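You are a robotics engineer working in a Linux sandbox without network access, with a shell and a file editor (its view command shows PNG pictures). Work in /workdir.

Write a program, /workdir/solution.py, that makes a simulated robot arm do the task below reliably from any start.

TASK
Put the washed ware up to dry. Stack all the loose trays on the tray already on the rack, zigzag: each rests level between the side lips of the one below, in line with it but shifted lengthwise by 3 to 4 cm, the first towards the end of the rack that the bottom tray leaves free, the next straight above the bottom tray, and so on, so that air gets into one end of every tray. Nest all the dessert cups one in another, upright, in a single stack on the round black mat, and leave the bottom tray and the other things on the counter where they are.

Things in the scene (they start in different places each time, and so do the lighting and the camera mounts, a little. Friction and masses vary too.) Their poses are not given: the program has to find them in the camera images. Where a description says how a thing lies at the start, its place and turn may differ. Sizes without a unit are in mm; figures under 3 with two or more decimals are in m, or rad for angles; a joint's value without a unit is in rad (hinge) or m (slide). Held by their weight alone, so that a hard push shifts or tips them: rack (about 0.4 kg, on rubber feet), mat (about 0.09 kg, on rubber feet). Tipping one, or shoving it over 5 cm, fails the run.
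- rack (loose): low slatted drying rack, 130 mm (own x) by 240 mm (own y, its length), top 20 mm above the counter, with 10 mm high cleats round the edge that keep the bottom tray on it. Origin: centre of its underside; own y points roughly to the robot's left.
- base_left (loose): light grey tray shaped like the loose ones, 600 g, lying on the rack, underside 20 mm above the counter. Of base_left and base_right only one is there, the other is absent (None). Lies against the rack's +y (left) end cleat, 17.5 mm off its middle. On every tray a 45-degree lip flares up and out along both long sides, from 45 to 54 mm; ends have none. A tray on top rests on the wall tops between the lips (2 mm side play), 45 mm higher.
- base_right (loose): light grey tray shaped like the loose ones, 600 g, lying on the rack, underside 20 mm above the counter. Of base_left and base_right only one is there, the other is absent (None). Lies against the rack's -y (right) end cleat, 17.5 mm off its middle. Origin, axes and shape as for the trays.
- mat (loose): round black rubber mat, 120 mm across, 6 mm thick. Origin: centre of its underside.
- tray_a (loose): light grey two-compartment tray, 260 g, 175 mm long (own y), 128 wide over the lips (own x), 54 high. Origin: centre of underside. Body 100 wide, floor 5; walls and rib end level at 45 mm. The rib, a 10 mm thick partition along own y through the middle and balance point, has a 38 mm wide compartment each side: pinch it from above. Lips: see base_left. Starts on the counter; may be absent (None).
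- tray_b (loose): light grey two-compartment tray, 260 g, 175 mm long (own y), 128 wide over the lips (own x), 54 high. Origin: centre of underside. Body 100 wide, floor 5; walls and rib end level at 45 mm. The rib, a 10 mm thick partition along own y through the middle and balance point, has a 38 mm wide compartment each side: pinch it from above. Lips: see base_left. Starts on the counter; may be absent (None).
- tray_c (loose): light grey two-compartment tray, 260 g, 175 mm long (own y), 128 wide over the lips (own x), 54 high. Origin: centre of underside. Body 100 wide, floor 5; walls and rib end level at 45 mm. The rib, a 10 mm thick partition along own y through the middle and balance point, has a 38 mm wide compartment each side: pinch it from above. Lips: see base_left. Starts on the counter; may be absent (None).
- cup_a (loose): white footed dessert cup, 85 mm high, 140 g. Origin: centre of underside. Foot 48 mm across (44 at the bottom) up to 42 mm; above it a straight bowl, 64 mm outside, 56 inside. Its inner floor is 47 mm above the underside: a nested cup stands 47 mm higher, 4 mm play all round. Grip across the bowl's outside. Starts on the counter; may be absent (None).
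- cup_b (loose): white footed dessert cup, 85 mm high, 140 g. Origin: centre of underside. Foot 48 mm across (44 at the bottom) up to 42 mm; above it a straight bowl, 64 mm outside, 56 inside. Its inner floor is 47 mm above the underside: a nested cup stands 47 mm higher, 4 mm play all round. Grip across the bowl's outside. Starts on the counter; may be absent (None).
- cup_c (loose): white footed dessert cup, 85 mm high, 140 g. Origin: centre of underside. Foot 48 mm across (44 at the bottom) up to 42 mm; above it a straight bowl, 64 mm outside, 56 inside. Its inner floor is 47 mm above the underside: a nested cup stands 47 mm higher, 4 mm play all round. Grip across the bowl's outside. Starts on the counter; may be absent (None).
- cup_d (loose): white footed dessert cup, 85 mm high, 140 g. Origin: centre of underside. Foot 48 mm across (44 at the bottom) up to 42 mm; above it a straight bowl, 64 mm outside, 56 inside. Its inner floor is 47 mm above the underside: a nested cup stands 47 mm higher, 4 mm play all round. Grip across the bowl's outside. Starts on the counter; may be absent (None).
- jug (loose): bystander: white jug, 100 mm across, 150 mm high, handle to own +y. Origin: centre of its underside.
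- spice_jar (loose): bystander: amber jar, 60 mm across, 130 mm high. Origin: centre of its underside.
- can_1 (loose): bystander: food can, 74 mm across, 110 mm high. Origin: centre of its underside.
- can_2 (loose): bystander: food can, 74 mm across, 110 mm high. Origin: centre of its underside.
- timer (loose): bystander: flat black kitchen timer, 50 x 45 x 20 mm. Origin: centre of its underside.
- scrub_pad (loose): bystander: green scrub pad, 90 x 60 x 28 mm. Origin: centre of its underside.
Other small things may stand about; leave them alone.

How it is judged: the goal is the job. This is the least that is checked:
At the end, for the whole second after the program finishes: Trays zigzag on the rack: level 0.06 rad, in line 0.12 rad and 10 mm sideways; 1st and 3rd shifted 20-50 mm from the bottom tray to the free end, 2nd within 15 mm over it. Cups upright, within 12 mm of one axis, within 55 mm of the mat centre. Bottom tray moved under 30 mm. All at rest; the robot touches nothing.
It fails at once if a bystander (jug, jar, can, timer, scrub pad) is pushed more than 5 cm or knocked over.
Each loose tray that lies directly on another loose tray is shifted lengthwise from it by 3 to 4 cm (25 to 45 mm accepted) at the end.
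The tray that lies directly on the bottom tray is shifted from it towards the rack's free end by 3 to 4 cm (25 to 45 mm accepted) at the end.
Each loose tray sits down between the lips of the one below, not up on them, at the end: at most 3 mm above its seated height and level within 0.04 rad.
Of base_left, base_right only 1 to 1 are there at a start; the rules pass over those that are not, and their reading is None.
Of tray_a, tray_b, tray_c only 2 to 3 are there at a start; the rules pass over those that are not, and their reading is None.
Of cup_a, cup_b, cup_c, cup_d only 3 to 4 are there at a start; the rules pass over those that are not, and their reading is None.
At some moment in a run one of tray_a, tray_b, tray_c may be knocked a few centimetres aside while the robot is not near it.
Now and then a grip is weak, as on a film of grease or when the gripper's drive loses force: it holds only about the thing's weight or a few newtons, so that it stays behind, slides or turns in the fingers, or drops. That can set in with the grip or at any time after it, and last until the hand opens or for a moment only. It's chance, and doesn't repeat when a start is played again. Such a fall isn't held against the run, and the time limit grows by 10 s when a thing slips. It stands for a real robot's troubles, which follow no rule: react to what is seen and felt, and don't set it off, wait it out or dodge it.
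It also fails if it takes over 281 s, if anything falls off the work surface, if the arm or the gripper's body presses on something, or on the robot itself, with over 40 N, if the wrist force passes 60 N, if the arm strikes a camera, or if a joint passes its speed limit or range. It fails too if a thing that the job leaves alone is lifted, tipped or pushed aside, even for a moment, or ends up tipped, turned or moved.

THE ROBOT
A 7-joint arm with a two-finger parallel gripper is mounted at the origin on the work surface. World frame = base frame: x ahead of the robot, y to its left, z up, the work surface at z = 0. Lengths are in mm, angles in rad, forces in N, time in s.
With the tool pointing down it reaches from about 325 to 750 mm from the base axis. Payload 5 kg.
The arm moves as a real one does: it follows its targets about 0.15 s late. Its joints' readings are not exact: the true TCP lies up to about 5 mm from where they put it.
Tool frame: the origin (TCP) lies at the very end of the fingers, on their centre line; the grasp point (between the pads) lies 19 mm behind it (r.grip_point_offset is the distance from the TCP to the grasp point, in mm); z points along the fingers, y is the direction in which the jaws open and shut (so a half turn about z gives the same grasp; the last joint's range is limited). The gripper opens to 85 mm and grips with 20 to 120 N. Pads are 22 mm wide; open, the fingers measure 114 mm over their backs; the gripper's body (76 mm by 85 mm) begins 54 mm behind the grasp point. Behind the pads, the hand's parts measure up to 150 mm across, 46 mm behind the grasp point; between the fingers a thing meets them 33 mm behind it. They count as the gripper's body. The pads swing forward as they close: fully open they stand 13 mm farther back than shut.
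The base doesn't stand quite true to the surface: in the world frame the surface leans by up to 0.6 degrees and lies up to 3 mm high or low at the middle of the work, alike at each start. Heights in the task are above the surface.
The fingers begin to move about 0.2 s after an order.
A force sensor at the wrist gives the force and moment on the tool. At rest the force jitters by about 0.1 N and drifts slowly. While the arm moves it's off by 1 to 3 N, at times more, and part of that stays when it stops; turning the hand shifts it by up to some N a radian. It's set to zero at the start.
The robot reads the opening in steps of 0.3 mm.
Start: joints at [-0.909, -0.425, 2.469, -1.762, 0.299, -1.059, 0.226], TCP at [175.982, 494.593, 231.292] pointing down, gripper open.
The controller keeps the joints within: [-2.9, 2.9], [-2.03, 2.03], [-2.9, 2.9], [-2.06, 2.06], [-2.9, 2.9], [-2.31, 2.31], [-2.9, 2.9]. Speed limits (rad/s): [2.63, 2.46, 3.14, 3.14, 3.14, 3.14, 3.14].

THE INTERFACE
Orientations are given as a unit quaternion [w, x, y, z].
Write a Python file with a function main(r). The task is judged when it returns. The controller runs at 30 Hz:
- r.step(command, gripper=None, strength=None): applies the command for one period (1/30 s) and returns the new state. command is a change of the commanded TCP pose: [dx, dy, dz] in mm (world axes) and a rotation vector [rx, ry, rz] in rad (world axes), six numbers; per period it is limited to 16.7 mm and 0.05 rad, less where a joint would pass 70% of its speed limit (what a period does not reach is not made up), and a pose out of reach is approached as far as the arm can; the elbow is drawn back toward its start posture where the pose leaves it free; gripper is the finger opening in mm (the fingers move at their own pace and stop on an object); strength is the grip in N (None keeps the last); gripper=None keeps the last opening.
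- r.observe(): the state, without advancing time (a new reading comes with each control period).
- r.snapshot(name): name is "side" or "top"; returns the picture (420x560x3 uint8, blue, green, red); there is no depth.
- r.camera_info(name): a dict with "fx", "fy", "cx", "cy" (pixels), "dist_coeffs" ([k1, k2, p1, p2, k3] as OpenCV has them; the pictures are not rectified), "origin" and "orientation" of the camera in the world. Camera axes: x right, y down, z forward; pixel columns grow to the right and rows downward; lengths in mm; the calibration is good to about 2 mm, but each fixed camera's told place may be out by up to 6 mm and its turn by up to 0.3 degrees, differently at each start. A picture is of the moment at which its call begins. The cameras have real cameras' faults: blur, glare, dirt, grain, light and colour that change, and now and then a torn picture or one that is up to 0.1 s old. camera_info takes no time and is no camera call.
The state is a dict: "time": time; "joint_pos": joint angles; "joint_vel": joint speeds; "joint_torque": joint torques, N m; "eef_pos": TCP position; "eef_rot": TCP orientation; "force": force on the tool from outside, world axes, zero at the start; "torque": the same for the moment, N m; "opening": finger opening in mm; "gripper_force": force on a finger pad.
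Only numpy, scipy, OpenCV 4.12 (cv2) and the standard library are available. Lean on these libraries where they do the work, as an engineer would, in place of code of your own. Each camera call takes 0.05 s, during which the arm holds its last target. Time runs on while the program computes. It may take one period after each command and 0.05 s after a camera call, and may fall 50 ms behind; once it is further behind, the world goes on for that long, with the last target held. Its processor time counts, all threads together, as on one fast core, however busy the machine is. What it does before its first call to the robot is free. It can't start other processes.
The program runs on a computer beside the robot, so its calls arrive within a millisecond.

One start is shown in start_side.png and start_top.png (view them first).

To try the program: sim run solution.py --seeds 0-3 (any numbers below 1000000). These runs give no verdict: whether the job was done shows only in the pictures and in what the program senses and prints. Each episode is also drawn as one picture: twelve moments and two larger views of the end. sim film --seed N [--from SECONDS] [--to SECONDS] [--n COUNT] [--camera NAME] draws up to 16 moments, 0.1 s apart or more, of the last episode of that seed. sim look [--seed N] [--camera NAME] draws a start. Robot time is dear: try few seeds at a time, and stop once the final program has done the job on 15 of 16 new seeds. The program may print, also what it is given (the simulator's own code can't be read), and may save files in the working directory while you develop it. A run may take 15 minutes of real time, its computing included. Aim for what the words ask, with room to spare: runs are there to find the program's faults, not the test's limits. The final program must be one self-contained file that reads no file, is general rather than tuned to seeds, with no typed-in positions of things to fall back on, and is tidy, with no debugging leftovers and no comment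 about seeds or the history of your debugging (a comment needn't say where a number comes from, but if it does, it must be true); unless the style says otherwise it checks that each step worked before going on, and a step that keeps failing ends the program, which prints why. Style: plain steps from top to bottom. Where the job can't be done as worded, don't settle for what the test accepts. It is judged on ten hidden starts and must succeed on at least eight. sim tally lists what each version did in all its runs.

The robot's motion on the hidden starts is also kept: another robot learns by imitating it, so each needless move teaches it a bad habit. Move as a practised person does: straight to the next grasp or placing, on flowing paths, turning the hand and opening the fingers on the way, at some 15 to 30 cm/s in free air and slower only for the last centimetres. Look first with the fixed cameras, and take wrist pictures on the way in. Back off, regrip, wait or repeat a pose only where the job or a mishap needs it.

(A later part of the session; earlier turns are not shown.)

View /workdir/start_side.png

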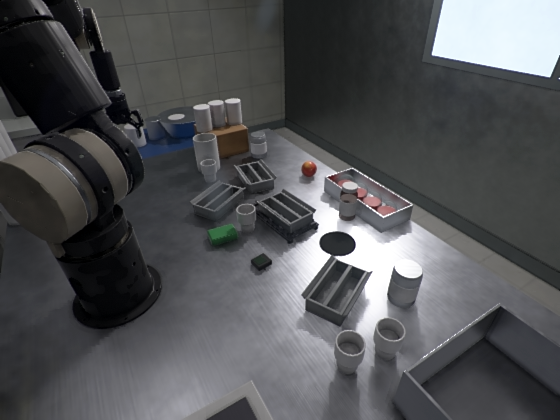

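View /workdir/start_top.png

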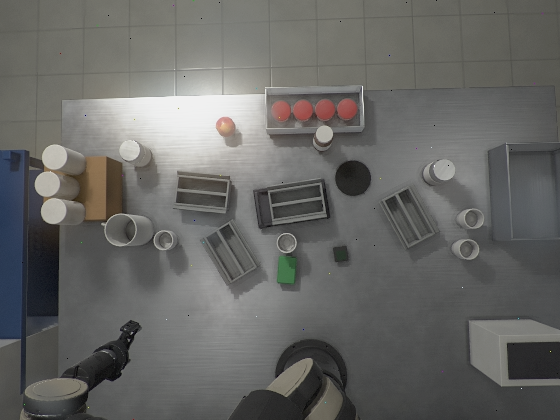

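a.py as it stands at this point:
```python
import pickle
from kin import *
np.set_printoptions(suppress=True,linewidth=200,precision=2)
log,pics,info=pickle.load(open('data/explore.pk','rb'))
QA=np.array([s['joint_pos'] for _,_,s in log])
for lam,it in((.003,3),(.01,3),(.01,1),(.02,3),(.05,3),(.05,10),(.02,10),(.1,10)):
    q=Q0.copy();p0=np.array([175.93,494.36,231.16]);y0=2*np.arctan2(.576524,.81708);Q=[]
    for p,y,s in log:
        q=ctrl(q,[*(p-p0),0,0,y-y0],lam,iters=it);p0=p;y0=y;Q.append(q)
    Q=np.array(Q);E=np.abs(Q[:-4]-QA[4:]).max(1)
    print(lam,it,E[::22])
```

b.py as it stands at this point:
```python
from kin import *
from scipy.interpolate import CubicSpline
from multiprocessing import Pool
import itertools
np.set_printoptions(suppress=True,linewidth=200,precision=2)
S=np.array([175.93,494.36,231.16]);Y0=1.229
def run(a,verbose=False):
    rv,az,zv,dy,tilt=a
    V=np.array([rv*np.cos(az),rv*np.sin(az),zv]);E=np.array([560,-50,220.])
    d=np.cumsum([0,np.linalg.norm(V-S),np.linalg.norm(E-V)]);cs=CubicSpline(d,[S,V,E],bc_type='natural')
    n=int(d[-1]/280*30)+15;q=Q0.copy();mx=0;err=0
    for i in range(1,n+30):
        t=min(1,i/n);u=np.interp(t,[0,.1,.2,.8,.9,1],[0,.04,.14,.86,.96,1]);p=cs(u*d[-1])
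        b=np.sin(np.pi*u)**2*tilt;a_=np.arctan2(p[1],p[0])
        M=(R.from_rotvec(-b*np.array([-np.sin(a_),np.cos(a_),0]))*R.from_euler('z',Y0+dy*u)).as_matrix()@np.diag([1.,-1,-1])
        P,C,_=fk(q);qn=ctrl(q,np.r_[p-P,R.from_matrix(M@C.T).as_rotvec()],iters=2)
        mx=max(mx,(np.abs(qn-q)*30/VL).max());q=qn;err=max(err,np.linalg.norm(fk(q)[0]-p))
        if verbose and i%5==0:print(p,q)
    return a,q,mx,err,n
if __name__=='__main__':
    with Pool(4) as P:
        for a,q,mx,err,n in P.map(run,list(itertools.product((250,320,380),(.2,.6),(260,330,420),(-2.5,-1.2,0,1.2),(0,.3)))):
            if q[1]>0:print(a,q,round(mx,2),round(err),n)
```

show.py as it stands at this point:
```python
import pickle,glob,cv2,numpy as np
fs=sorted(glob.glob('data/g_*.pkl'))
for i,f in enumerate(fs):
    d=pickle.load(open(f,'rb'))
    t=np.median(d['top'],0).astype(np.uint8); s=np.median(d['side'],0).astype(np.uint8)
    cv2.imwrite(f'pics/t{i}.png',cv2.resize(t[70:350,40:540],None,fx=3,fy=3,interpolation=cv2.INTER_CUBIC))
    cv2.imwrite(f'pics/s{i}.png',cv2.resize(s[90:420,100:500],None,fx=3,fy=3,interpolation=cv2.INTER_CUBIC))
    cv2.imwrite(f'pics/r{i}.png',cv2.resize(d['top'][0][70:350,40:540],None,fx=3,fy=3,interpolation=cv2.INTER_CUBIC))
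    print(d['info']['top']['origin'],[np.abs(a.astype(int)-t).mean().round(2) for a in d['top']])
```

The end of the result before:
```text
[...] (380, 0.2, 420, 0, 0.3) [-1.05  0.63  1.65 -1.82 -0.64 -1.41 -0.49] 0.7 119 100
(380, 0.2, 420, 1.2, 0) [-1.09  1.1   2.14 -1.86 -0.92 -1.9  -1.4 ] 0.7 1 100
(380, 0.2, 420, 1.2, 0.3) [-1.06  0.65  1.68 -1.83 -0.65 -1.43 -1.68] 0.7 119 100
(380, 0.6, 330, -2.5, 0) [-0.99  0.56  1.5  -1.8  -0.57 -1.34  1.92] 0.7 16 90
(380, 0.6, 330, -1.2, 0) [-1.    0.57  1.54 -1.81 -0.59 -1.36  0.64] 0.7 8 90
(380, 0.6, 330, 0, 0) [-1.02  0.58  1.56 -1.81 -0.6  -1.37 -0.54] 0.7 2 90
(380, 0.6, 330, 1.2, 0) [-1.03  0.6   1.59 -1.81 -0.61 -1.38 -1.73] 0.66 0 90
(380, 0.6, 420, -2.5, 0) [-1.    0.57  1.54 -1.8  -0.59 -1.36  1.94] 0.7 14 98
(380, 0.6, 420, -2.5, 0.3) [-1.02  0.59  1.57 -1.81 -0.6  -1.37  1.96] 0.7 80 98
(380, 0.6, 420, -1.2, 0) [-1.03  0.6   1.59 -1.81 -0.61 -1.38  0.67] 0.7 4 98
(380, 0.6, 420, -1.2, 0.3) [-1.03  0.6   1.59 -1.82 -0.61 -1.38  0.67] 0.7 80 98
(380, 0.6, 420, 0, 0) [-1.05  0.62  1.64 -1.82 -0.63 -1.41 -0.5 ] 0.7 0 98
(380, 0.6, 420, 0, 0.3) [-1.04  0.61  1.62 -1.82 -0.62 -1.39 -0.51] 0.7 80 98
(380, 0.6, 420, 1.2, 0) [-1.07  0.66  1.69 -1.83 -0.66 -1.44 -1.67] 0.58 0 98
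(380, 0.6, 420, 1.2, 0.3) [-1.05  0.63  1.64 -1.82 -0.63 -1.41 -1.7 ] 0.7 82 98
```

```bash
cd /workdir; sed -i 's/itertools.product((250,320,380),(.2,.6),(260,330,420),(-2.5,-1.2,0,1.2),(0,.3))/itertools.product((380,400,420,440,460),(.55,.8),(300,340,380),(-1.2,0,1.),(0,))/; s/if q\[1\]>0:print(a,q,/print(a,q[:3],/' b.py; OMP_NUM_THREADS=1 python3 b.py
```

```text
(380, 0.55, 300, -1.2, 0) [-2.36 -0.53  2.56] 0.7 15 88
(380, 0.55, 300, 0, 0) [-2.37 -0.52  2.58] 0.7 11 88
(380, 0.55, 300, 1.0, 0) [-2.38 -0.52  2.6 ] 0.7 11 88
(380, 0.55, 340, -1.2, 0) [-1.02  0.59  1.57] 0.7 7 91
(380, 0.55, 340, 0, 0) [-1.04  0.61  1.61] 0.7 1 91
(380, 0.55, 340, 1.0, 0) [-1.05  0.62  1.64] 0.65 0 91
(380, 0.55, 380, -1.2, 0) [-1.02  0.59  1.58] 0.7 6 94
(380, 0.55, 380, 0, 0) [-1.04  0.62  1.63] 0.7 0 94
(380, 0.55, 380, 1.0, 0) [-1.06  0.65  1.68] 0.61 0 94
(380, 0.8, 300, -1.2, 0) [-2.36 -0.53  2.57] 0.7 16 89
(380, 0.8, 300, 0, 0) [-2.37 -0.52  2.6 ] 0.7 16 89
(380, 0.8, 300, 1.0, 0) [-2.38 -0.51  2.61] 0.7 16 89
(380, 0.8, 340, -1.2, 0) [-1.01  0.58  1.55] 0.7 7 91
(380, 0.8, 340, 0, 0) [-1.02  0.59  1.58] 0.7 1 91
(380, 0.8, 340, 1.0, 0) [-1.03  0.6   1.6 ] 0.64 0 91
(380, 0.8, 380, -1.2, 0) [-1.03  0.6   1.6 ] 0.7 5 95
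(380, 0.8, 380, 0, 0) [-1.05  0.63  1.65] 0.7 1 95
(380, 0.8, 380, 1.0, 0) [-1.07  0.66  1.69] 0.63 0 95
(400, 0.55, 300, -1.2, 0) [-2.33 -0.55  2.5 ] 0.7 8 88
(400, 0.55, 300, 0, 0) [-2.34 -0.54  2.53] 0.7 1 88
(400, 0.55, 300, 1.0, 0) [-2.35 -0.54  2.55] 0.7 10 88
(400, 0.55, 340, -1.2, 0) [-1.01  0.58  1.55] 0.7 7 90
(400, 0.55, 340, 0, 0) [-1.03  0.6   1.59] 0.7 1 90
(400, 0.55, 340, 1.0, 0) [-1.04  0.62  1.63] 0.62 0 90
(400, 0.55, 380, -1.2, 0) [-1.01  0.58  1.56] 0.7 5 93
(400, 0.55, 380, 0, 0) [-1.03  0.6   1.6 ] 0.68 0 93
(400, 0.55, 380, 1.0, 0) [-1.05  0.63  1.65] 0.58 0 93
(400, 0.8, 300, -1.2, 0) [-2.34 -0.54  2.52] 0.7 8 88
(400, 0.8, 300, 0, 0) [-2.35 -0.54  2.55] 0.7 1 88
(400, 0.8, 300, 1.0, 0) [-2.36 -0.53  2.56] 0.7 2 88
(400, 0.8, 340, -1.2, 0) [-1.01  0.58  1.56] 0.7 7 91
(400, 0.8, 340, 0, 0) [-1.03  0.61  1.61] 0.7 1 91
(400, 0.8, 340, 1.0, 0) [-1.05  0.63  1.65] 0.63 0 91
(400, 0.8, 380, -1.2, 0) [-1.02  0.59  1.57] 0.7 4 94
(400, 0.8, 380, 0, 0) [-1.04  0.62  1.63] 0.65 0 94
(400, 0.8, 380, 1.0, 0) [-1.06  0.64  1.67] 0.57 0 94
(420, 0.55, 300, -1.2, 0) [-1.    0.57  1.53] 0.7 6 88
(420, 0.55, 300, 0, 0) [-1.01  0.58  1.56] 0.59 0 88
(420, 0.55, 300, 1.0, 0) [-1.02  0.6   1.59] 0.46 0 88
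(420, 0.55, 340, -1.2, 0) [-1.    0.57  1.54] 0.7 5 90
(420, 0.55, 340, 0, 0) [-1.02  0.59  1.57] 0.63 0 90
(420, 0.55, 340, 1.0, 0) [-1.03  0.61  1.61] 0.51 0 90
(420, 0.55, 380, -1.2, 0) [-1.    0.57  1.54] 0.7 4 93
(420, 0.55, 380, 0, 0) [-1.02  0.59  1.58] 0.65 0 93
(420, 0.55, 380, 1.0, 0) [-1.04  0.61  1.62] 0.54 0 93
(420, 0.8, 300, -1.2, 0) [-1.    0.57  1.53] 0.7 8 88
(420, 0.8, 300, 0, 0) [-1.01  0.58  1.55] 0.7 0 88
(420, 0.8, 300, 1.0, 0) [-1.02  0.59  1.57] 0.55 0 88
(420, 0.8, 340, -1.2, 0) [-1.01  0.57  1.54] 0.7 6 90
(420, 0.8, 340, 0, 0) [-1.02  0.59  1.58] 0.67 0 90
(420, 0.8, 340, 1.0, 0) [-1.04  0.61  1.62] 0.55 0 90
(420, 0.8, 380, -1.2, 0) [-1.01  0.58  1.55] 0.7 3 94
(420, 0.8, 380, 0, 0) [-1.03  0.6   1.59] 0.65 0 94
(420, 0.8, 380, 1.0, 0) [-1.04  0.62  1.63] 0.54 0 94
(440, 0.55, 300, -1.2, 0) [-1.    0.57  1.53] 0.7 3 88
(440, 0.55, 300, 0, 0) [-1.01  0.58  1.56] 0.44 0 88
(440, 0.55, 300, 1.0, 0) [-1.02  0.59  1.59] 0.34 0 88
(440, 0.55, 340, -1.2, 0) [-1.    0.57  1.53] 0.7 2 90
(440, 0.55, 340, 0, 0) [-1.01  0.58  1.56] 0.5 0 90
(440, 0.55, 340, 1.0, 0) [-1.03  0.6   1.59] 0.4 0 90
(440, 0.55, 380, -1.2, 0) [-1.    0.57  1.53] 0.7 2 93
(440, 0.55, 380, 0, 0) [-1.02  0.59  1.57] 0.52 0 93
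(440, 0.55, 380, 1.0, 0) [-1.03  0.6   1.6 ] 0.43 0 93
(440, 0.8, 300, -1.2, 0) [-1.    0.57  1.53] 0.7 3 88
(440, 0.8, 300, 0, 0) [-1.01  0.58  1.56] 0.49 0 88
(440, 0.8, 300, 1.0, 0) [-1.03  0.6   1.59] 0.39 0 88
(440, 0.8, 340, -1.2, 0) [-1.    0.57  1.54] 0.7 3 90
(440, 0.8, 340, 0, 0) [-1.02  0.59  1.57] 0.52 0 90
(440, 0.8, 340, 1.0, 0) [-1.03  0.6   1.6 ] 0.43 0 90
(440, 0.8, 380, -1.2, 0) [-1.    0.57  1.54] 0.7 1 94
(440, 0.8, 380, 0, 0) [-1.02  0.59  1.57] 0.52 0 94
(440, 0.8, 380, 1.0, 0) [-1.03  0.61  1.61] 0.43 0 94
(460, 0.55, 300, -1.2, 0) [-1.    0.56  1.52] 0.63 1 88
(460, 0.55, 300, 0, 0) [-1.01  0.58  1.55] 0.44 0 88
(460, 0.55, 300, 1.0, 0) [-1.02  0.59  1.57] 0.6 1 88
(460, 0.55, 340, -1.2, 0) [-1.    0.57  1.53] 0.62 0 90
(460, 0.55, 340, 0, 0) [-1.01  0.58  1.55] 0.35 0 90
(460, 0.55, 340, 1.0, 0) [-1.02  0.59  1.58] 0.33 0 90
(460, 0.55, 380, -1.2, 0) [-1.    0.57  1.53] 0.61 0 93
(460, 0.55, 380, 0, 0) [-1.01  0.58  1.56] 0.38 0 93
(460, 0.55, 380, 1.0, 0) [-1.02  0.59  1.59] 0.32 0 93
(460, 0.8, 300, -1.2, 0) [-1.    0.57  1.53] 0.69 1 88
(460, 0.8, 300, 0, 0) [-1.01  0.58  1.55] 0.38 0 88
(460, 0.8, 300, 1.0, 0) [-1.02  0.59  1.57] 0.36 0 88
(460, 0.8, 340, -1.2, 0) [-1.    0.57  1.53] 0.62 0 91
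(460, 0.8, 340, 0, 0) [-1.01  0.58  1.56] 0.36 0 91
(460, 0.8, 340, 1.0, 0) [-1.02  0.59  1.58] 0.32 0 91
(460, 0.8, 380, -1.2, 0) [-1.    0.57  1.53] 0.61 0 94
(460, 0.8, 380, 0, 0) [-1.01  0.58  1.56] 0.36 0 94
(460, 0.8, 380, 1.0, 0) [-1.03  0.6   1.59] 0.31 0 94
```

```bash
cd /workdir; cat > vis.py <<'E'
import numpy as np, cv2
from scipy import fft, ndimage
from scipy.spatial.transform import Rotation as Rot
cv2.setNumThreads(1)
def surface(xy): return np.asarray(xy)[...,0]*0.

class View:
    def __init__(s,info,frames):
        s.o=np.array(info['origin'],float)
        s.R=Rot.from_quat(info['orientation'],scalar_first=True).as_matrix()
        s.f=np.array([info['fx'],info['fy']]);s.c=np.array([info['cx'],info['cy']]);s.k=info['dist_coeffs']
        im=frames[0] if len(frames)==1 else np.median(frames,0).astype(np.uint8)
        med=cv2.medianBlur(im,3)
        k=np.ones((3,3),np.uint8);k[1,1]=0
        hot=(cv2.subtract(im,cv2.dilate(im,k)).max(2)>25)|(cv2.subtract(cv2.erode(im,k),im).max(2)>25)
        s.bgr=np.where(hot[...,None],med,im)
        s.log=np.log(cv2.cvtColor(s.bgr,cv2.COLOR_BGR2GRAY).astype('f4')+25)
        s.grad=np.dstack([cv2.Scharr(s.log,-1,1,0,scale=1/32),cv2.Scharr(s.log,-1,0,1,scale=1/32)])
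    def project(s,P):
        c=(P-s.o)@s.R; x=c[...,:2]/c[...,2:]; r2=(x*x).sum(-1,keepdims=True)
        k1,k2,p1,p2,k3=s.k; p=np.array([p2,p1])
        return (x*(1+r2*(k1+r2*(k2+r2*k3))+2*(x@p)[...,None])+p*r2)*s.f+s.c
CELL=3.
GX,GY=np.meshgrid(np.arange(150,150+240*CELL,CELL),np.arange(-720,720,CELL),indexing='ij')
def plan(v,h):
    uv=v.project(np.dstack([GX,GY,GX*0+h])).astype('f4')
    im=cv2.remap(v.log,uv,None,cv2.INTER_CUBIC,borderMode=cv2.BORDER_REPLICATE)
    g=cv2.Scharr(im,-1,0,1,scale=1/32)+1j*cv2.Scharr(im,-1,1,0,scale=1/32)
    return g/np.sqrt(np.abs(g)**2+.02**2)
# edges: point(3), tangent(3), sign.  brighter side = left of the tangent seen from above
def line(a,b,sign,step=6.):
    a,b=np.array(a,float),np.array(b,float);L=np.linalg.norm(b-a);n=max(2,int(L/step))
    return np.c_[a+np.outer((np.arange(n)+.5)/n,b-a),np.tile((b-a)/L,(n,1)),np.full(n,sign)]
def ring(r,z,sign,n=36):
    a=np.arange(n)*2*np.pi/n
    return np.c_[r*np.cos(a),r*np.sin(a),a*0+z,-np.sin(a),np.cos(a),a*0,a*0+sign]
def turned(E,a):
    M=Rot.from_euler('z',a).as_matrix();return np.c_[E[:,:3]@M.T,E[:,3:6]@M.T,E[:,6]]
def box(x0,x1,y,z,sign):
    c=[(x0,-y,z),(x1,-y,z),(x1,y,z),(x0,y,z)]
    return np.vstack([line(c[i-1],c[i],sign) for i in range(4)])
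TRAY=np.vstack([box(5,43,80.5,45,-1),box(-43,-5,80.5,45,-1)])
CUP=np.vstack([ring(27,85,-1),ring(33,85,1)])
def kernel(E):
    K=np.zeros(GX.shape,'c8');ij=E[:,:2]/CELL;n=1j*(E[:,3]+1j*E[:,4])*E[:,6]/len(E)
    f=np.floor(ij).astype(int);w=ij-f
    for a in(0,1):
        for b in(0,1): np.add.at(K,(f[:,0]+a,f[:,1]+b),n*np.abs(1-a-w[:,0])*np.abs(1-b-w[:,1]))
    return np.conj(fft.fft2(K))
ANG=np.arange(48)*np.pi/48
KT=np.array([kernel(turned(TRAY,a)) for a in ANG])
def corr(g,K): return fft.ifft2(fft.fft2(g.astype('c8'))*K).real
def peaks(S,sep,n):
    S=S.copy();out=[]
    for _ in range(n):
        i=np.unravel_index(S.argmax(),S.shape);out.append((S[i],i))
        S[np.hypot(GX-GX[i],GY-GY[i])<sep]=-1
    return out
E
cat > a.py <<'E'
from vis import *
import pickle,glob,time
np.set_printoptions(suppress=True,linewidth=200,precision=2)
RR=np.hypot(GX,GY);ok=(RR>300)&(RR<830)&(np.abs(GY)<650)&(GX<790)&(GX>220)
KC=kernel(CUP);KJ=kernel(np.vstack([ring(45,0,-1),ring(51,0,1)]));KCan=kernel(ring(37,0,1));KM=kernel(ring(60,0,-1,60))
out=[]
for i,f in enumerate(sorted(glob.glob('data/g_*.pkl'))):
    d=pickle.load(open(f,'rb'));t0=time.time()
    V=[View(d['info'][n],d[n][:3]) for n in('top','side')]
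    S=corr(plan(V[0],50),KT);A=S.argmax(0);S=S.max(0)*ok
    pt=peaks(S,90,6)
    C=[corr(plan(v,85),KC) for v in V]
    pc=peaks((C[0]+ndimage.maximum_filter(C[1],9))*ok,50,6)
    print(i,'%.2f'%(time.time()-t0),np.array([p[0] for p in pt]),np.array([p[0] for p in pc]),np.array([C[0][p[1]] for p in pc]))
    im=V[0].bgr.copy()
    for s,ij in pt[:4]:
        for u in V[0].project(turned(TRAY,ANG[A[ij]])[:,:3]+[GX[ij],GY[ij],5]): cv2.circle(im,u.round().astype(int),0,(0,0,255))
    for k,(s,ij) in enumerate(pc[:5]):
        u=V[0].project(np.array([GX[ij],GY[ij],85])).round().astype(int);cv2.putText(im,str(k),u+[-4,4],0,.4,(0,255,255))
    out.append(im[100:330,40:520])
cv2.imwrite('pics/a.png',np.vstack([np.hstack(out[i:i+4]) for i in range(0,20,4)]))
E
OMP_NUM_THREADS=1 python3 a.py
```

View /workdir/pics/a.png

```text
0 0.22 [0.93 0.91 0.9  0.46 0.43 0.41] [1.7  1.65 1.49 0.8  0.65 0.64] [0.89 0.87 0.88 0.58 0.34 0.43]
1 0.16 [0.95 0.92 0.91 0.88 0.46 0.42] [1.84 1.65 1.2  0.86 0.84 0.68] [0.89 0.82 0.48 0.6  0.25 0.24]
2 0.17 [0.96 0.92 0.89 0.86 0.51 0.43] [1.83 1.8  1.39 1.11 0.78 0.77] [0.85 0.88 0.97 0.56 0.36 0.56]
3 0.17 [0.89 0.87 0.84 0.41 0.4  0.38] [1.77 1.55 1.45 1.23 0.75 0.59] [0.85 0.73 0.7  0.82 0.56 0.24]
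4 0.16 [0.94 0.92 0.91 0.86 0.62 0.46] [1.85 1.8  1.78 1.52 0.77 0.77] [0.91 0.88 0.91 0.73 0.56 0.6 ]
5 0.15 [0.92 0.9  0.81 0.4  0.4  0.37] [1.72 1.66 1.42 1.41 0.69 0.68] [0.9  0.84 0.8  0.77 0.52 0.31]
6 0.15 [0.96 0.89 0.89 0.81 0.44 0.44] [1.71 1.56 1.36 0.76 0.71 0.7 ] [0.92 0.81 0.76 0.57 0.33 0.29]
7 0.16 [0.98 0.91 0.89 0.41 0.39 0.38] [1.75 1.68 1.66 0.79 0.74 0.72] [0.91 0.84 0.88 0.68 0.28 0.27]
8 0.15 [0.9  0.88 0.86 0.49 0.44 0.44] [1.76 1.66 1.64 1.46 0.75 0.75] [0.92 0.9  0.81 0.9  0.63 0.55]
9 0.16 [0.94 0.93 0.89 0.85 0.49 0.46] [1.86 1.82 1.24 0.77 0.68 0.59] [0.89 0.93 0.59 0.65 0.27 0.21]
10 0.15 [0.97 0.87 0.86 0.45 0.43 0.42] [1.58 1.56 1.44 0.8  0.79 0.78] [0.81 0.78 0.64 0.61 0.37 0.6 ]
11 0.14 [0.96 0.94 0.93 0.81 0.41 0.4 ] [1.55 1.3  1.21 0.74 0.73 0.72] [0.82 0.72 0.69 0.37 0.56 0.39]
12 0.15 [0.95 0.91 0.89 0.84 0.46 0.45] [1.51 1.44 1.37 0.82 0.79 0.74] [0.71 0.88 0.46 0.5  0.36 0.61]
13 0.20 [0.91 0.9  0.89 0.84 0.43 0.42] [1.82 1.81 1.75 1.2  0.75 0.73] [0.89 0.92 0.82 0.48 0.43 0.6 ]
14 0.14 [0.95 0.91 0.91 0.46 0.4  0.37] [1.69 1.65 1.56 1.53 0.79 0.71] [0.85 0.77 0.93 0.7  0.64 0.28]
15 0.15 [0.94 0.92 0.91 0.91 0.39 0.37] [1.71 1.7  1.45 0.87 0.67 0.67] [0.85 0.9  0.89 0.72 0.4  0.54]
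16 0.15 [0.89 0.87 0.85 0.49 0.44 0.36] [1.52 1.5  1.3  0.98 0.7  0.7 ] [0.84 0.69 0.39 0.75 0.33 0.3 ]
17 0.15 [0.95 0.88 0.85 0.84 0.43 0.42] [1.41 1.36 1.08 0.73 0.7  0.7 ] [0.77 0.7  0.69 0.39 0.54 0.31]
18 0.15 [0.95 0.95 0.91 0.89 0.41 0.41] [1.88 1.83 1.81 1.46 0.8  0.79] [0.92 0.89 0.92 0.65 0.61 0.55]
19 0.15 [0.91 0.78 0.71 0.47 0.41 0.41] [1.43 1.21 1.02 1.   0.69 0.69] [0.88 0.42 0.3  0.74 0.61 0.35]
```

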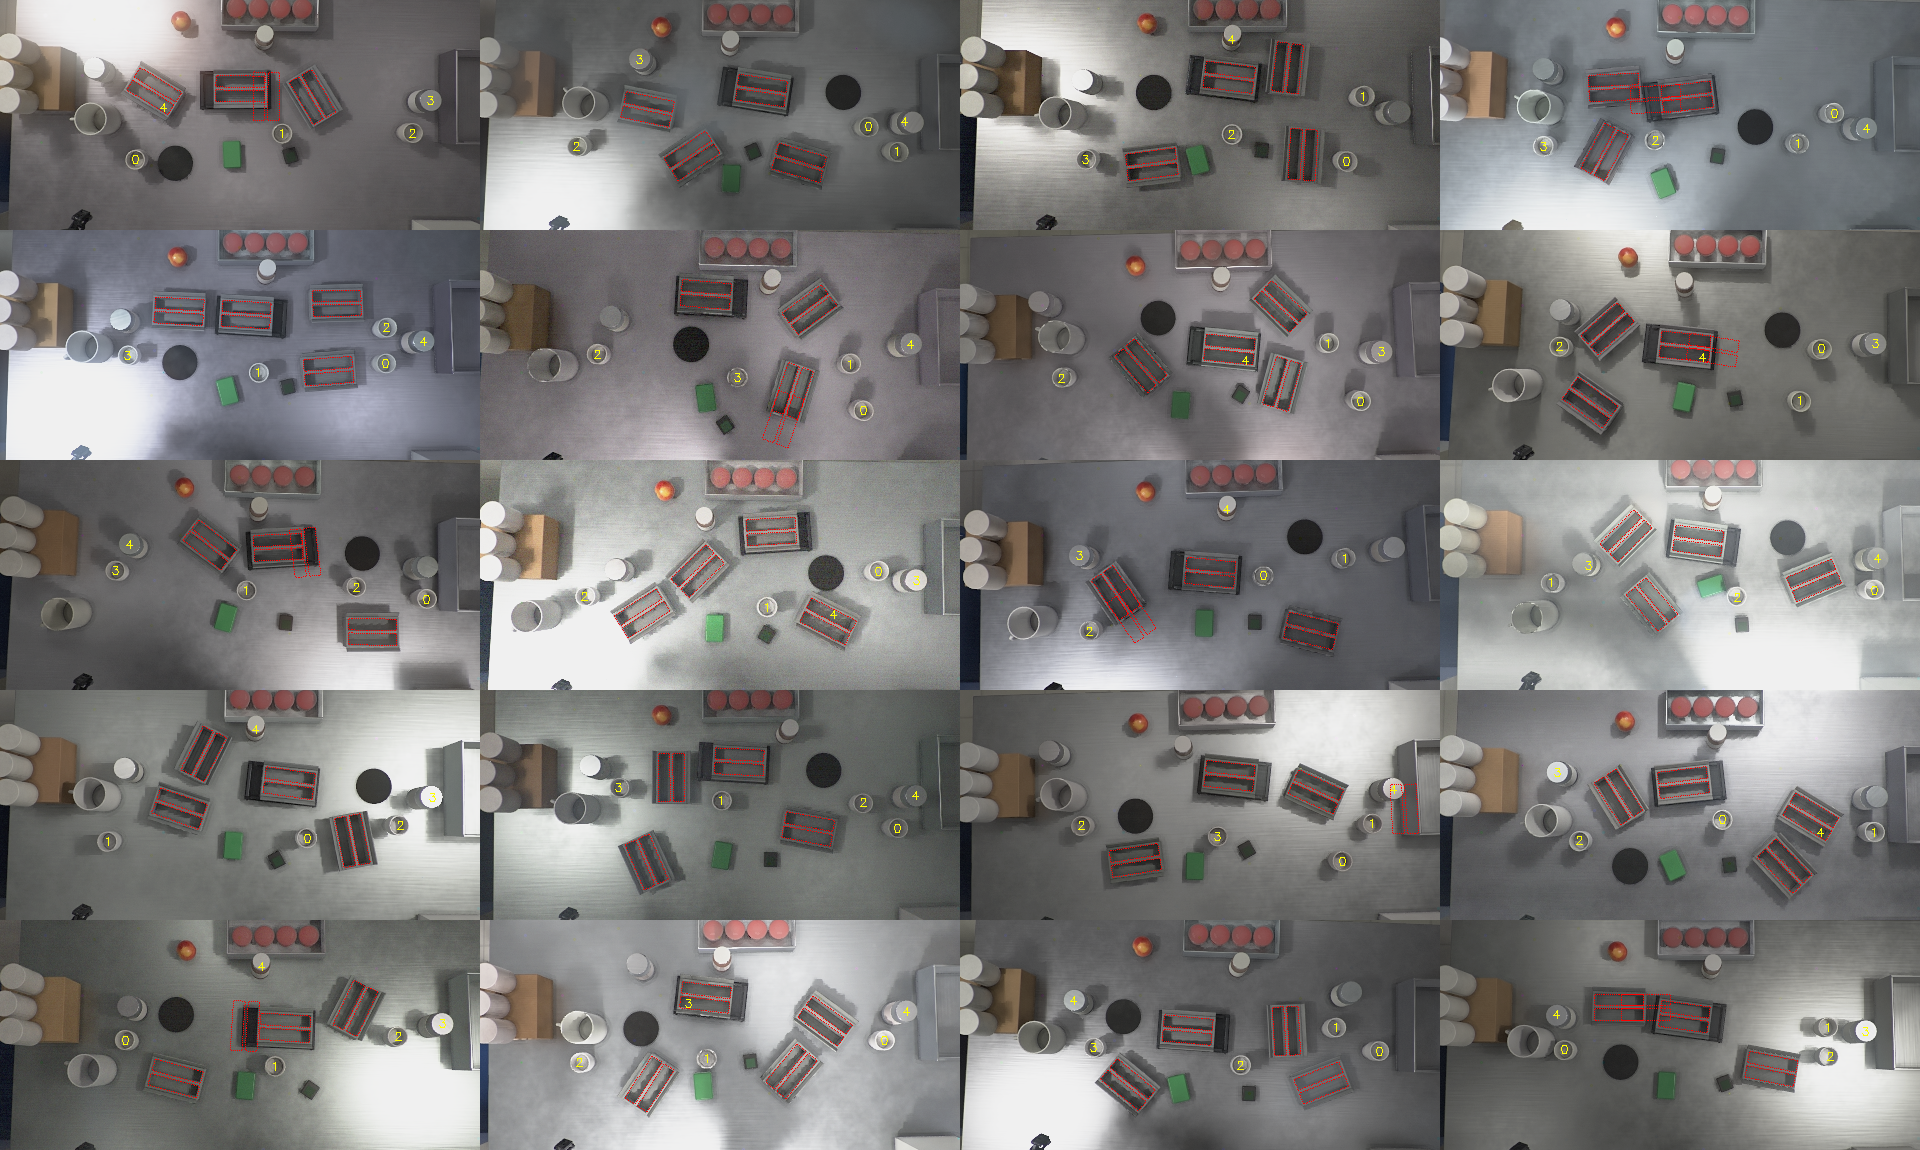

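```bash
cd /workdir; cat > a.py <<'E'
from vis import *
import pickle,glob,time
RR=np.hypot(GX,GY);ok=(RR>300)&(RR<830)&(np.abs(GY)<650)&(GX<790)&(GX>220)
KC=kernel(CUP)
rows=[]
fs=sorted(glob.glob('data/g_*.pkl'))
for i in(19,17,16,12,13,11,9,2):
    d=pickle.load(open(fs[i],'rb'))
    V=[View(d['info'][n],d[n][:3]) for n in('top','side')]
    C=[corr(plan(v,85),KC) for v in V]
    pc=peaks((C[0]+ndimage.maximum_filter(C[1],9))*ok,50,4)
    row=[]
    for s,ij in pc:
        for v in V:
            u=v.project(np.array([GX[ij],GY[ij],55]))
            row.append(cv2.resize(cv2.getRectSubPix(v.bgr,(56,56),tuple(u.round())),(224,224),interpolation=cv2.INTER_CUBIC))
    rows.append(np.hstack(row))
cv2.imwrite('pics/a.png',np.vstack(rows))
E
OMP_NUM_THREADS=1 python3 a.py
```

View /workdir/pics/a.png

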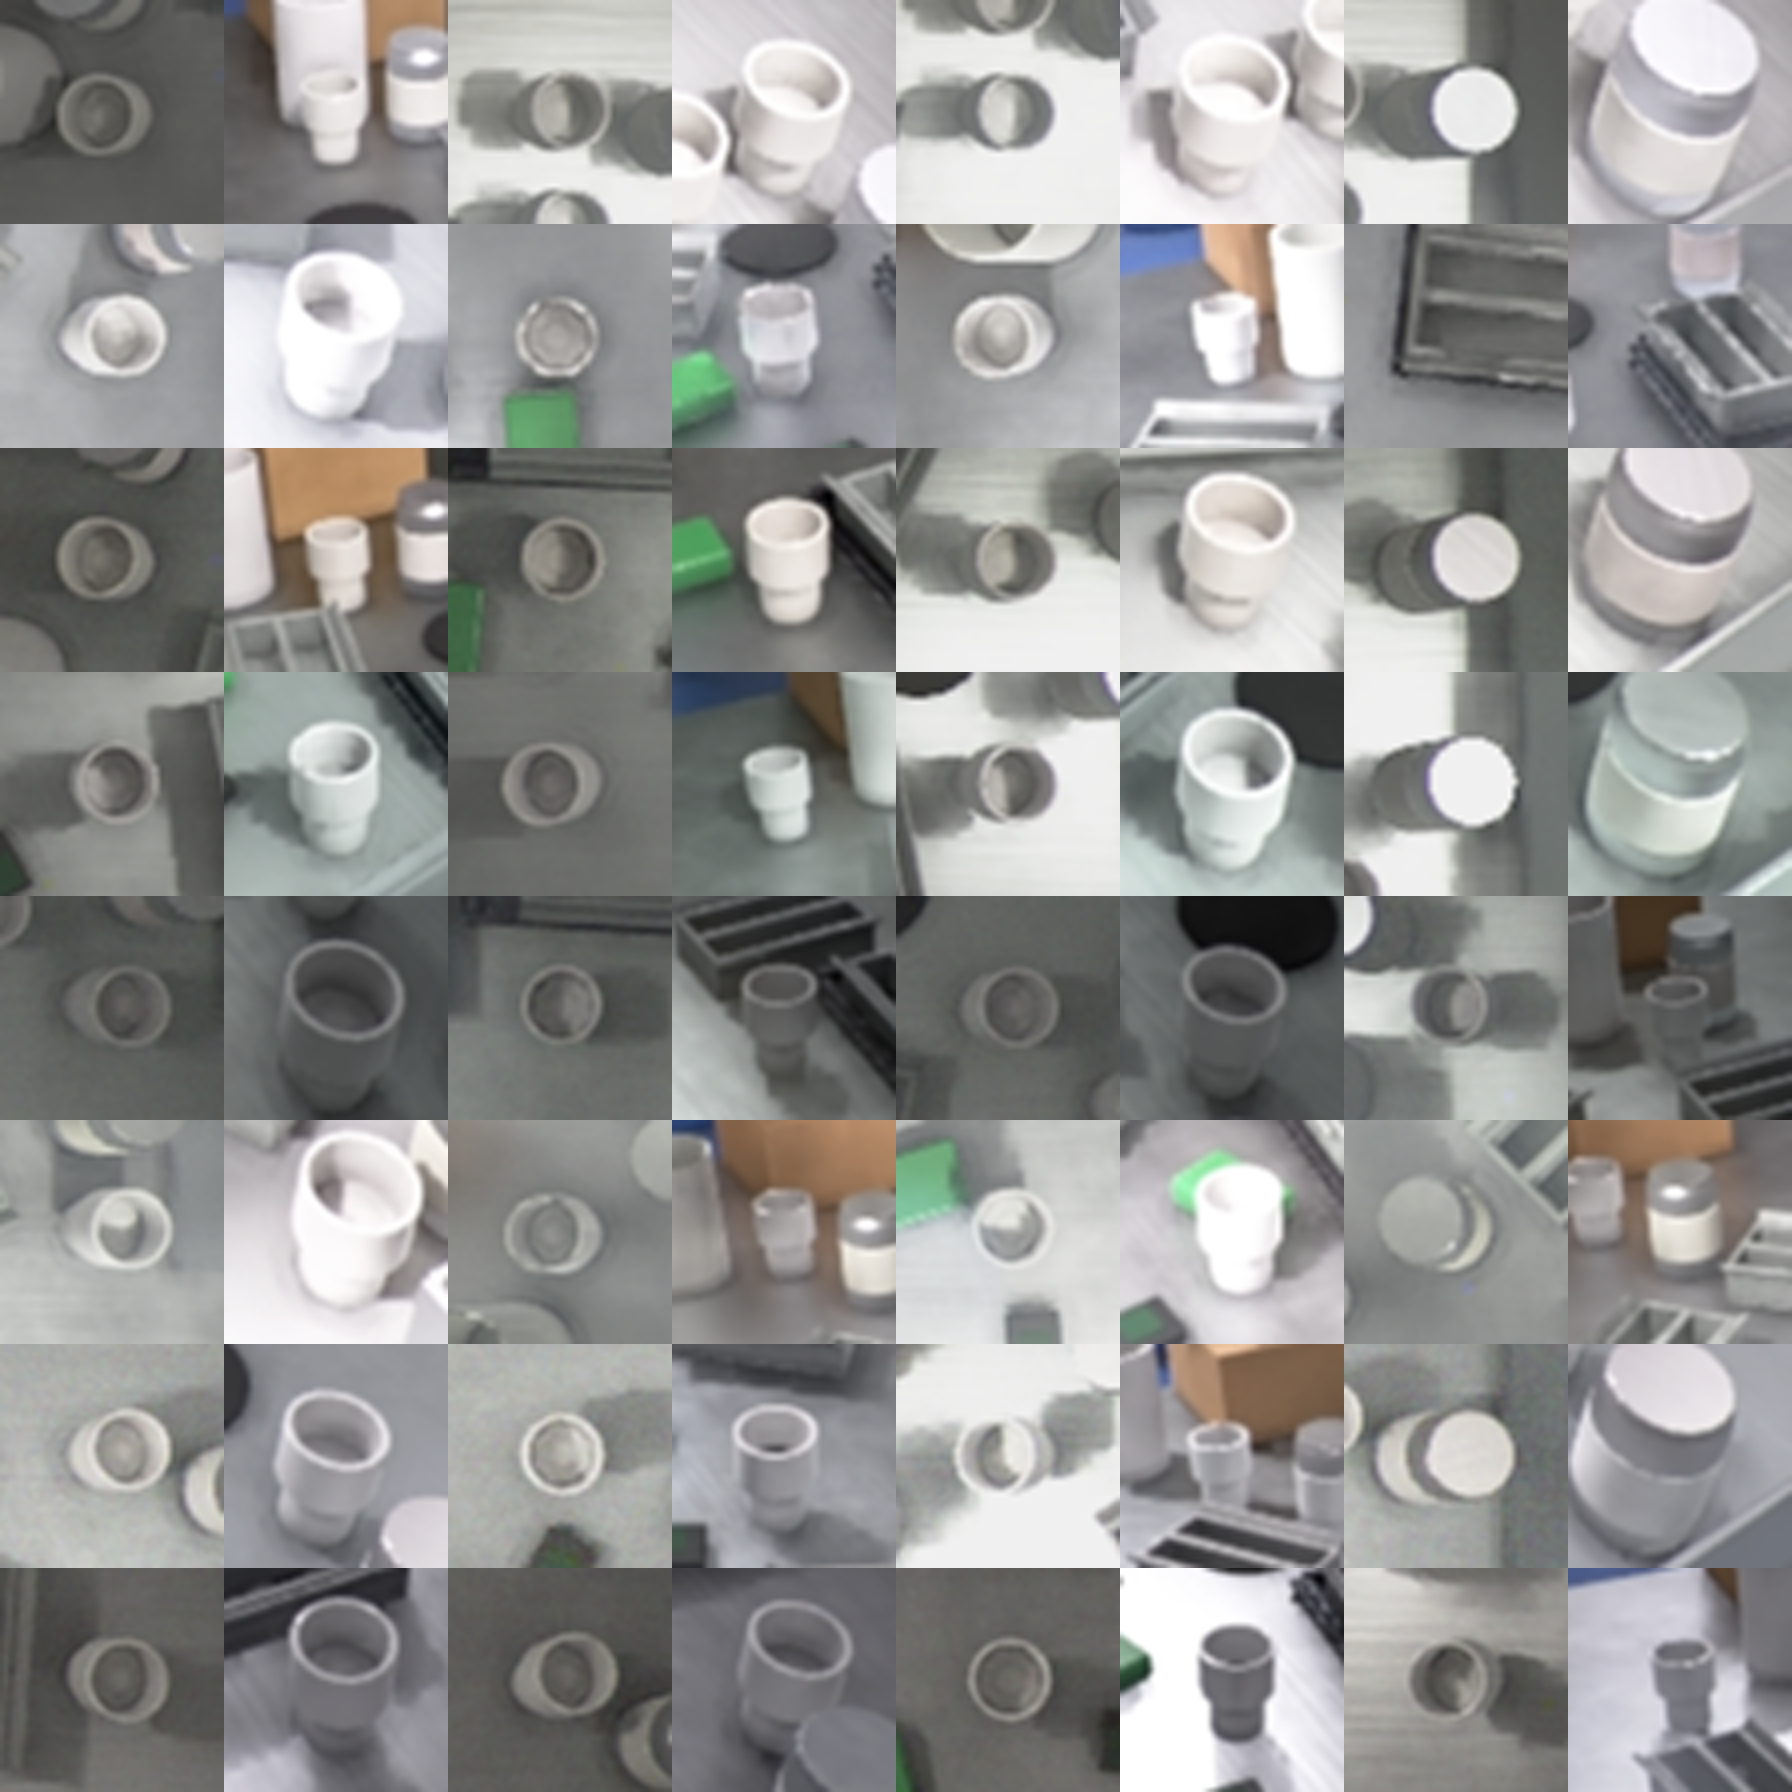

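```bash
cd /workdir; cat >> vis.py <<'E'

def arc(r,z,sign,a0,a1,step=5.):
    n=max(3,int(r*(a1-a0)/step));a=a0+(np.arange(n)+.5)/n*(a1-a0)
    return np.c_[r*np.cos(a),r*np.sin(a),a*0+z,-np.sin(a),np.cos(a),a*0,a*0+sign]
def round_edges(sections,bore,eye):
    """sections: (r0,r1,z0,z1); bore: (r, floor z) or None; eye relative to origin"""
    az,dist=np.arctan2(eye[1],eye[0]),np.hypot(*eye[:2]);E=[]
    for r0,r1,z0,z1 in sections:
        half=np.arccos(min(r0/dist,1))
        if dist>150:
            E.append(arc(r0,z0,0,az-half,az+half))
            for a in(az-half,az+half):
                u=np.array([np.cos(a),np.sin(a)])
                E.append(line([*r0*u,z0],[*r1*u,z1],0,5*np.linalg.norm(eye)/dist))
    E.append(arc(r1+.5,z1,0,0,2*np.pi))
    if bore: E.append(arc(bore-1,z1,-1,0,2*np.pi))
    E=np.vstack(E)
    ray=eye-E[:,:3];ray/=np.linalg.norm(ray,axis=1)[:,None]
    P=E[:,None,:3]+ray[:,None]*np.arange(4,100,6.)[:,None]
    hid=np.zeros(len(E),bool)
    for r0,r1,z0,z1 in sections: hid|=((np.hypot(P[...,0],P[...,1])<r0-1)&(P[...,2]>z0)&(P[...,2]<z1)).any(1)
    return E[~hid]
SH=dict(cup=([(22,24,0,42),(32,32,42,85)],28),can=([(37,37,0,110)],0),jug=([(50,50,0,150)],46),jar=([(30,30,0,105),(27,27,110,130)],0),mat=([(60,60,0,6)],0))
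def edges(kind,v,p,yaw=0):
    if kind=='tray': return turned(TRAY,yaw)
    return round_edges(*SH[kind],v.o-p)
def fit(v,E,p,reach=12.,turn=0.,eps=.03):
    P=p+E[:,:3];u=v.project(P);t=v.project(P+E[:,3:6])-u;t/=np.linalg.norm(t,axis=1)[:,None]
    n=np.c_[t[:,1],-t[:,0]]
    moves=[[1,0,0],[0,1,0]]+([np.cross([0,0,.01],E[:,:3])] if turn else [])
    D=np.array([v.project(P+m)-u for m in moves]).reshape(len(moves),-1)
    def score(X,eps):
        g=cv2.remap(v.grad,(u+(X@D).reshape(len(X),-1,2)).astype('f4'),None,cv2.INTER_CUBIC)
        gn=g[...,0]*n[:,0]+g[...,1]*n[:,1];gt=g[...,0]*t[:,0]+g[...,1]*t[:,1]
        return (np.where(E[:,6]==0,np.abs(gn)-np.abs(gt),gn*E[:,6])/np.sqrt(gn*gn+gt*gt+eps**2)).mean(1)
    def grid(*ax): return np.stack(np.meshgrid(*ax[:len(moves)]),-1).reshape(-1,len(moves))
    a=np.arange(-reach,reach+.1,2);X=grid(a,a,np.linspace(-turn,turn,5)*100)
    x=X[score(X,eps).argmax()]
    for st in(1,.4):
        a=np.arange(-2,3)*st;X=x+grid(a,a,a);x=X[score(X,.1).argmax()]
    return p+[x[0],x[1],0],(x[2]*.01 if turn else 0),score(x[None],.015)[0]
E
cat > a.py <<'E'
from vis import *
import pickle,glob,time
np.set_printoptions(suppress=True,linewidth=200,precision=2)
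RR=np.hypot(GX,GY);ok=(RR>300)&(RR<830)&(np.abs(GY)<650)&(GX<790)&(GX>220)
KC=kernel(CUP);KM=kernel(ring(60,0,-1,60))
al=[]
for i,f in enumerate(sorted(glob.glob('data/g_*.pkl'))):
    d=pickle.load(open(f,'rb'));t0=time.time()
    V=[View(d['info'][n],d[n][:3]) for n in('top','side')]
    S=corr(plan(V[0],50),KT);A=S.argmax(0);S=S.max(0)*ok
    C=[corr(plan(v,85),KC) for v in V]
    obs=[]
    tr=[(GX[ij],GY[ij],ANG[A[ij]]) for s,ij in peaks(S,90,5) if s>.68]
    b=np.argmin([abs(t[1]) for t in tr])
    for k,(x,y,a) in enumerate(tr):
        p=np.array([x,y,20.*(k==b)]);r0=fit(V[0],edges('tray',V[0],p,a),p,6,.04);r1=fit(V[1],edges('tray',V[1],p,a+r0[1]),r0[0],16,.02)
        obs.append(('tray',r0,r1,45))
    s,ij=peaks(corr(plan(V[0],6),KM)*ok,50,1)[0];p=np.array([GX[ij],GY[ij],0]);r0=fit(V[0],edges('mat',V[0],p),p,6);r1=fit(V[1],edges('mat',V[1],p),r0[0],16);obs.append(('mat',r0,r1,3))
    for s,ij in peaks((C[0]+ndimage.maximum_filter(C[1],9))*ok,50,6):
        p=np.array([GX[ij],GY[ij],0]);r0=fit(V[0],edges('cup',V[0],p),p,6);r1=fit(V[1],edges('cup',V[1],p),r0[0],16)
        obs.append(('cup' if s>1.01 else 'no',r0,r1,65))
    print(i,'%.2f'%(time.time()-t0),' '.join('%s %.2f %.2f|'%(k,a[2],b[2]) for k,a,b,h in obs))
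    al.append(([v.o for v in V],[o for o in obs if o[0]!='no']))
pickle.dump(al,open('data/al.pk','wb'))
E
OMP_NUM_THREADS=1 python3 a.py
cat > b.py <<'E'
import pickle,numpy as np
np.set_printoptions(suppress=True,linewidth=200,precision=2)
al=pickle.load(open('data/al.pk','rb'))
# global: plane(3) + per run 12
N=len(al);rows=[];b=[];tag=[]
def skew(v):return np.cross(np.eye(3),v)
for i,(O,obs) in enumerate(al):
    for k,r0,r1,h in obs:
        row=np.zeros((2,3+12*N));m=[r0[0]+[0,0,h],r1[0]+[0,0,h]]
        for c,sg in((0,-1),(1,1)):
            ray=m[c]-O[c];G=np.c_[np.eye(2),-ray[:2]/ray[2]]
            row[:,3+12*i+6*c:9+12*i+6*c]=sg*G@np.c_[np.eye(3),-skew(ray)/1000]
            row[:,:3]+=sg*np.outer(G[:,2],[1,(m[c][0]-550)/1000,m[c][1]/1000])
        u=ray[:2]/np.linalg.norm(ray[:2]);B=np.array([[-u[1],u[0]],u/1.8])
        rows.append(B@row);b.append(B@(m[1]-m[0])[:2]);tag.append((i,k,m[0][:2],r1[1]))
A=np.vstack(rows);b=np.concatenate(b);w=np.ones(len(b))
Pr=np.diag(np.r_[[.01]*3,np.tile([1/3]*3+[1/2.5]*3,2*N)])
for _ in range(8):
    x=np.linalg.lstsq(np.vstack([A*w[:,None],Pr]),np.r_[b*w,np.zeros(len(Pr))],rcond=None)[0];r=A@x-b;w=1/np.sqrt(1+(r/1.5)**2)
print('plane',x[:3]);print(x[3:].reshape(N,12));print('raw',b.reshape(-1,2).std(0),b.reshape(-1,2).mean(0))
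r=r.reshape(-1,2)
for k in('tray','mat','cup'):
    m=np.array([t[1]==k for t in tag]);print(k,r[m].mean(0),r[m].std(0),np.abs(r[m]).max(0))
for t,e in zip(tag,r):
    if np.abs(e).max()>2:print(t,e)
print(np.std([t[3] for t in tag if t[1]=='tray']))
E
python3 b.py
```

```text
0 0.27 tray 0.99 0.98| tray 0.98 0.86| tray 0.99 0.98| mat 0.90 0.89| cup 0.84 0.62| cup 0.94 0.73| cup 0.87 0.69| no 0.65 0.31| no 0.35 0.32| no 0.47 0.21|
1 0.20 tray 0.98 0.97| tray 0.97 0.94| tray 0.98 0.98| tray 0.96 0.98| mat 0.94 0.65| cup 0.84 0.84| cup 0.84 0.84| cup 0.76 0.55| no 0.66 0.12| no 0.35 0.48| no 0.29 0.40|
2 0.21 tray 0.98 0.97| tray 0.98 0.97| tray 0.97 0.98| tray 0.98 0.98| mat 0.91 0.93| cup 0.89 0.74| cup 0.89 0.74| cup 0.95 0.80| cup 0.72 0.67| no 0.44 0.32| no 0.54 0.33|
3 0.19 tray 0.98 0.94| tray 0.96 0.91| tray 0.96 0.95| mat 0.94 0.59| cup 0.85 0.64| cup 0.81 0.74| cup 0.76 0.63| cup 0.77 0.50| no 0.60 0.48| no 0.31 0.18|
4 0.21 tray 0.99 0.95| tray 0.99 0.97| tray 0.99 0.98| tray 0.98 0.99| mat 0.94 0.91| cup 0.86 0.84| cup 0.96 0.70| cup 0.89 0.83| cup 0.79 0.64| no 0.67 0.31| no 0.62 0.38|
5 0.19 tray 0.98 0.97| tray 0.98 0.88| tray 0.98 0.98| mat 0.93 0.70| cup 0.83 0.75| cup 0.81 0.72| cup 0.86 0.48| cup 0.77 0.59| no 0.49 0.33| no 0.53 0.27|
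6 0.22 tray 0.99 0.97| tray 0.98 0.99| tray 0.99 0.98| tray 0.95 0.90| mat 0.93 0.86| cup 0.87 0.78| cup 0.79 0.72| cup 0.80 0.51| no 0.63 0.29| no 0.40 0.24| no 0.24 0.34|
7 0.20 tray 0.99 0.98| tray 0.99 0.96| tray 0.98 0.95| mat 0.93 0.55| cup 0.89 0.76| cup 0.91 0.74| cup 0.91 0.61| no 0.67 0.21| no 0.49 0.26| no 0.23 0.24|
8 0.20 tray 0.98 0.97| tray 0.99 0.99| tray 0.98 0.94| mat 0.91 0.94| cup 0.83 0.86| cup 0.93 0.63| cup 0.80 0.84| cup 0.86 0.55| no 0.73 0.19| no 0.51 0.37|
9 0.21 tray 0.98 0.99| tray 0.99 0.98| tray 0.98 0.98| tray 0.98 0.97| mat 0.91 0.90| cup 0.88 0.80| cup 0.95 0.72| cup 0.66 0.56| no 0.73 0.31| no 0.31 0.34| no 0.11 0.33|
10 0.25 tray 0.99 0.94| tray 0.94 0.98| tray 0.95 0.96| mat 0.94 0.57| cup 0.79 0.69| cup 0.78 0.69| cup 0.68 0.65| no 0.62 0.35| no 0.46 0.39| no 0.69 0.25|
11 0.21 tray 0.99 0.97| tray 0.98 0.94| tray 0.99 0.97| tray 0.91 0.95| mat 0.92 0.85| cup 0.81 0.77| cup 0.78 0.48| cup 0.80 0.61| no 0.44 0.42| no 0.53 0.31| no 0.44 0.20|
12 0.21 tray 0.99 0.98| tray 0.98 0.95| tray 0.98 0.96| tray 0.97 0.98| mat 0.92 0.71| cup 0.76 0.68| cup 0.90 0.54| cup 0.72 0.83| no 0.53 0.33| no 0.45 0.42| no 0.68 0.17|
13 0.22 tray 0.98 0.97| tray 0.98 0.97| tray 0.98 0.97| tray 0.97 0.98| mat 0.93 0.72| cup 0.87 0.77| cup 0.93 0.71| cup 0.86 0.75| cup 0.67 0.55| no 0.61 0.41| no 0.54 0.24|
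14 0.20 tray 0.98 0.99| tray 0.98 0.98| tray 0.99 0.97| mat 0.93 0.75| cup 0.81 0.71| cup 0.70 0.78| cup 0.86 0.53| cup 0.81 0.67| no 0.66 0.28| no 0.27 0.34|
15 0.20 tray 0.99 0.99| tray 0.98 0.97| tray 0.99 0.99| tray 0.98 0.95| mat 0.93 0.91| cup 0.94 0.65| cup 0.86 0.75| cup 0.89 0.47| no 0.82 0.11| no 0.32 0.24| no 0.59 0.36|
16 0.20 tray 0.98 0.95| tray 0.99 0.97| tray 0.98 0.98| mat 0.95 0.89| cup 0.92 0.51| cup 0.86 0.72| cup 0.62 0.79| no 0.71 0.38| no 0.47 0.39| no 0.37 0.29|
17 0.21 tray 0.99 0.97| tray 0.97 0.98| tray 0.95 0.95| tray 0.97 0.96| mat 0.94 0.86| cup 0.84 0.66| cup 0.83 0.63| cup 0.87 0.50| no 0.35 0.20| no 0.54 0.33| no 0.51 0.40|
18 0.21 tray 0.98 0.99| tray 0.99 0.97| tray 0.99 0.94| tray 0.97 0.99| mat 0.91 0.43| cup 0.90 0.89| cup 0.92 0.86| cup 0.94 0.77| cup 0.63 0.57| no 0.67 0.25| no 0.65 0.39|
19 0.20 tray 0.98 0.97| tray 0.99 0.95| tray 0.95 0.98| mat 0.94 0.91| cup 0.91 0.62| cup 0.67 0.81| cup 0.61 0.72| no 0.67 0.35| no 0.75 0.34| no 0.44 0.40|
plane [ 1.66  4.28 -1.53]
[[-0.75 -2.12  2.79 -2.67  0.83  0.49  0.75  2.12 -1.99 -2.23 -1.73 -0.33]
 [ 0.16  0.25  0.71  0.55 -0.52 -1.82 -0.16 -0.25 -1.82 -1.42  0.96  1.84]
 [-0.8  -0.67  0.47 -0.24  0.61  0.75  0.8   0.67  1.03  0.94 -0.96 -1.05]
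 [-0.28  3.07 -1.62  3.42  0.11 -0.54  0.28 -3.07 -0.64 -1.49 -0.46 -0.46]
 [ 0.47  1.08 -2.08  1.52 -0.29 -3.39 -0.47 -1.08  2.86  1.77 -1.66  3.41]
 [-0.06 -1.95  1.23 -1.93  0.14  1.58  0.06  1.95  0.78  1.63 -0.9  -1.08]
 [-0.6   2.61 -1.19  2.06  0.21 -3.03  0.6  -2.61 -0.15  0.87  1.17  1.87]
 [ 0.49 -1.47  0.63 -1.39 -0.73  0.38 -0.49  1.47  0.5   0.84  1.08  0.31]
 [-0.5   0.72  0.52 -0.27  0.52 -1.08  0.5  -0.72 -1.26 -0.58  0.95  0.59]
 [ 2.42  0.63 -0.61  0.   -2.33 -1.51 -2.42 -0.63 -1.1  -0.41  2.25  2.74]
 [-0.45  0.16 -1.24  0.29  0.68 -1.46  0.45 -0.16  3.12  1.09 -0.54  1.15]
 [-2.01  0.26 -0.94  0.25  2.08 -2.65  2.01 -0.26  3.02  1.34 -1.61  1.34]
 [ 0.79  1.6  -1.97  1.03 -0.31 -2.11 -0.79 -1.6   1.36  0.04 -0.03  2.14]
 [ 1.27  1.13 -0.54  1.38 -1.65 -0.02 -1.27 -1.13 -1.09 -1.31  2.32  0.47]
 [-0.1  -0.01  1.2  -0.72  0.24  0.8   0.1   0.01 -1.61 -0.98  0.92 -0.86]
 [ 0.45  1.9  -0.64  0.56 -0.62 -0.27 -0.45 -1.9  -1.1  -0.12  0.29 -0.04]
 [-1.96 -0.16  0.98 -0.79  1.53 -1.15  1.96  0.16  0.06 -0.73 -1.08  0.03]
 [ 0.57  0.58 -1.31  0.81 -0.87 -0.93 -0.57 -0.58  2.18  2.3  -0.56  1.07]
 [-1.39  1.34 -1.27  1.82  1.58 -1.13  1.39 -1.34  1.08 -0.35 -1.71 -0.09]
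 [ 0.76  1.26 -1.09  0.94 -0.86  0.43 -0.76 -1.26  0.73  0.41  0.02 -0.36]]
raw [4.49 4.24] [-0.24  0.76]
tray [ 0.08 -0.15] [0.69 0.65] [1.81 2.07]
mat [-0.06  1.46] [1.13 1.45] [3.43 4.13]
cup [-0.02 -0.05] [0.6  0.85] [1.89 2.58]
(0, 'mat', array([346.6, 276.6]), 0) [-0.27  2.1 ]
(4, 'mat', array([470.4, 261.4]), 0) [0.03 2.34]
(6, 'mat', array([647.4, 198. ]), 0) [-0.71  4.01]
(7, 'cup', array([516.6, 464.4]), 0) [-0.4   2.31]
(8, 'tray', array([630. , 171.6]), np.float64(0.0)) [-0.4   2.07]
(14, 'mat', array([515., 288.]), 0) [-1.76  3.08]
(14, 'cup', array([486., 448.]), 0) [-0.52 -2.1 ]
(15, 'mat', array([345., 253.]), 0) [-0.63  2.98]
(16, 'mat', array([609.6, 297.6]), 0) [-0.07  2.18]
(16, 'cup', array([520., 443.]), 0) [-0.11 -2.58]
(17, 'mat', array([551.6, 331. ]), 0) [-1.98  4.13]
(18, 'mat', array([582., 332.]), 0) [ 3.43 -1.03]
(19, 'mat', array([458.4, 261.6]), 0) [-0.8   2.76]
(19, 'cup', array([496.6, 430.6]), 0) [-0.23 -2.57]
0.007096691004241386
```

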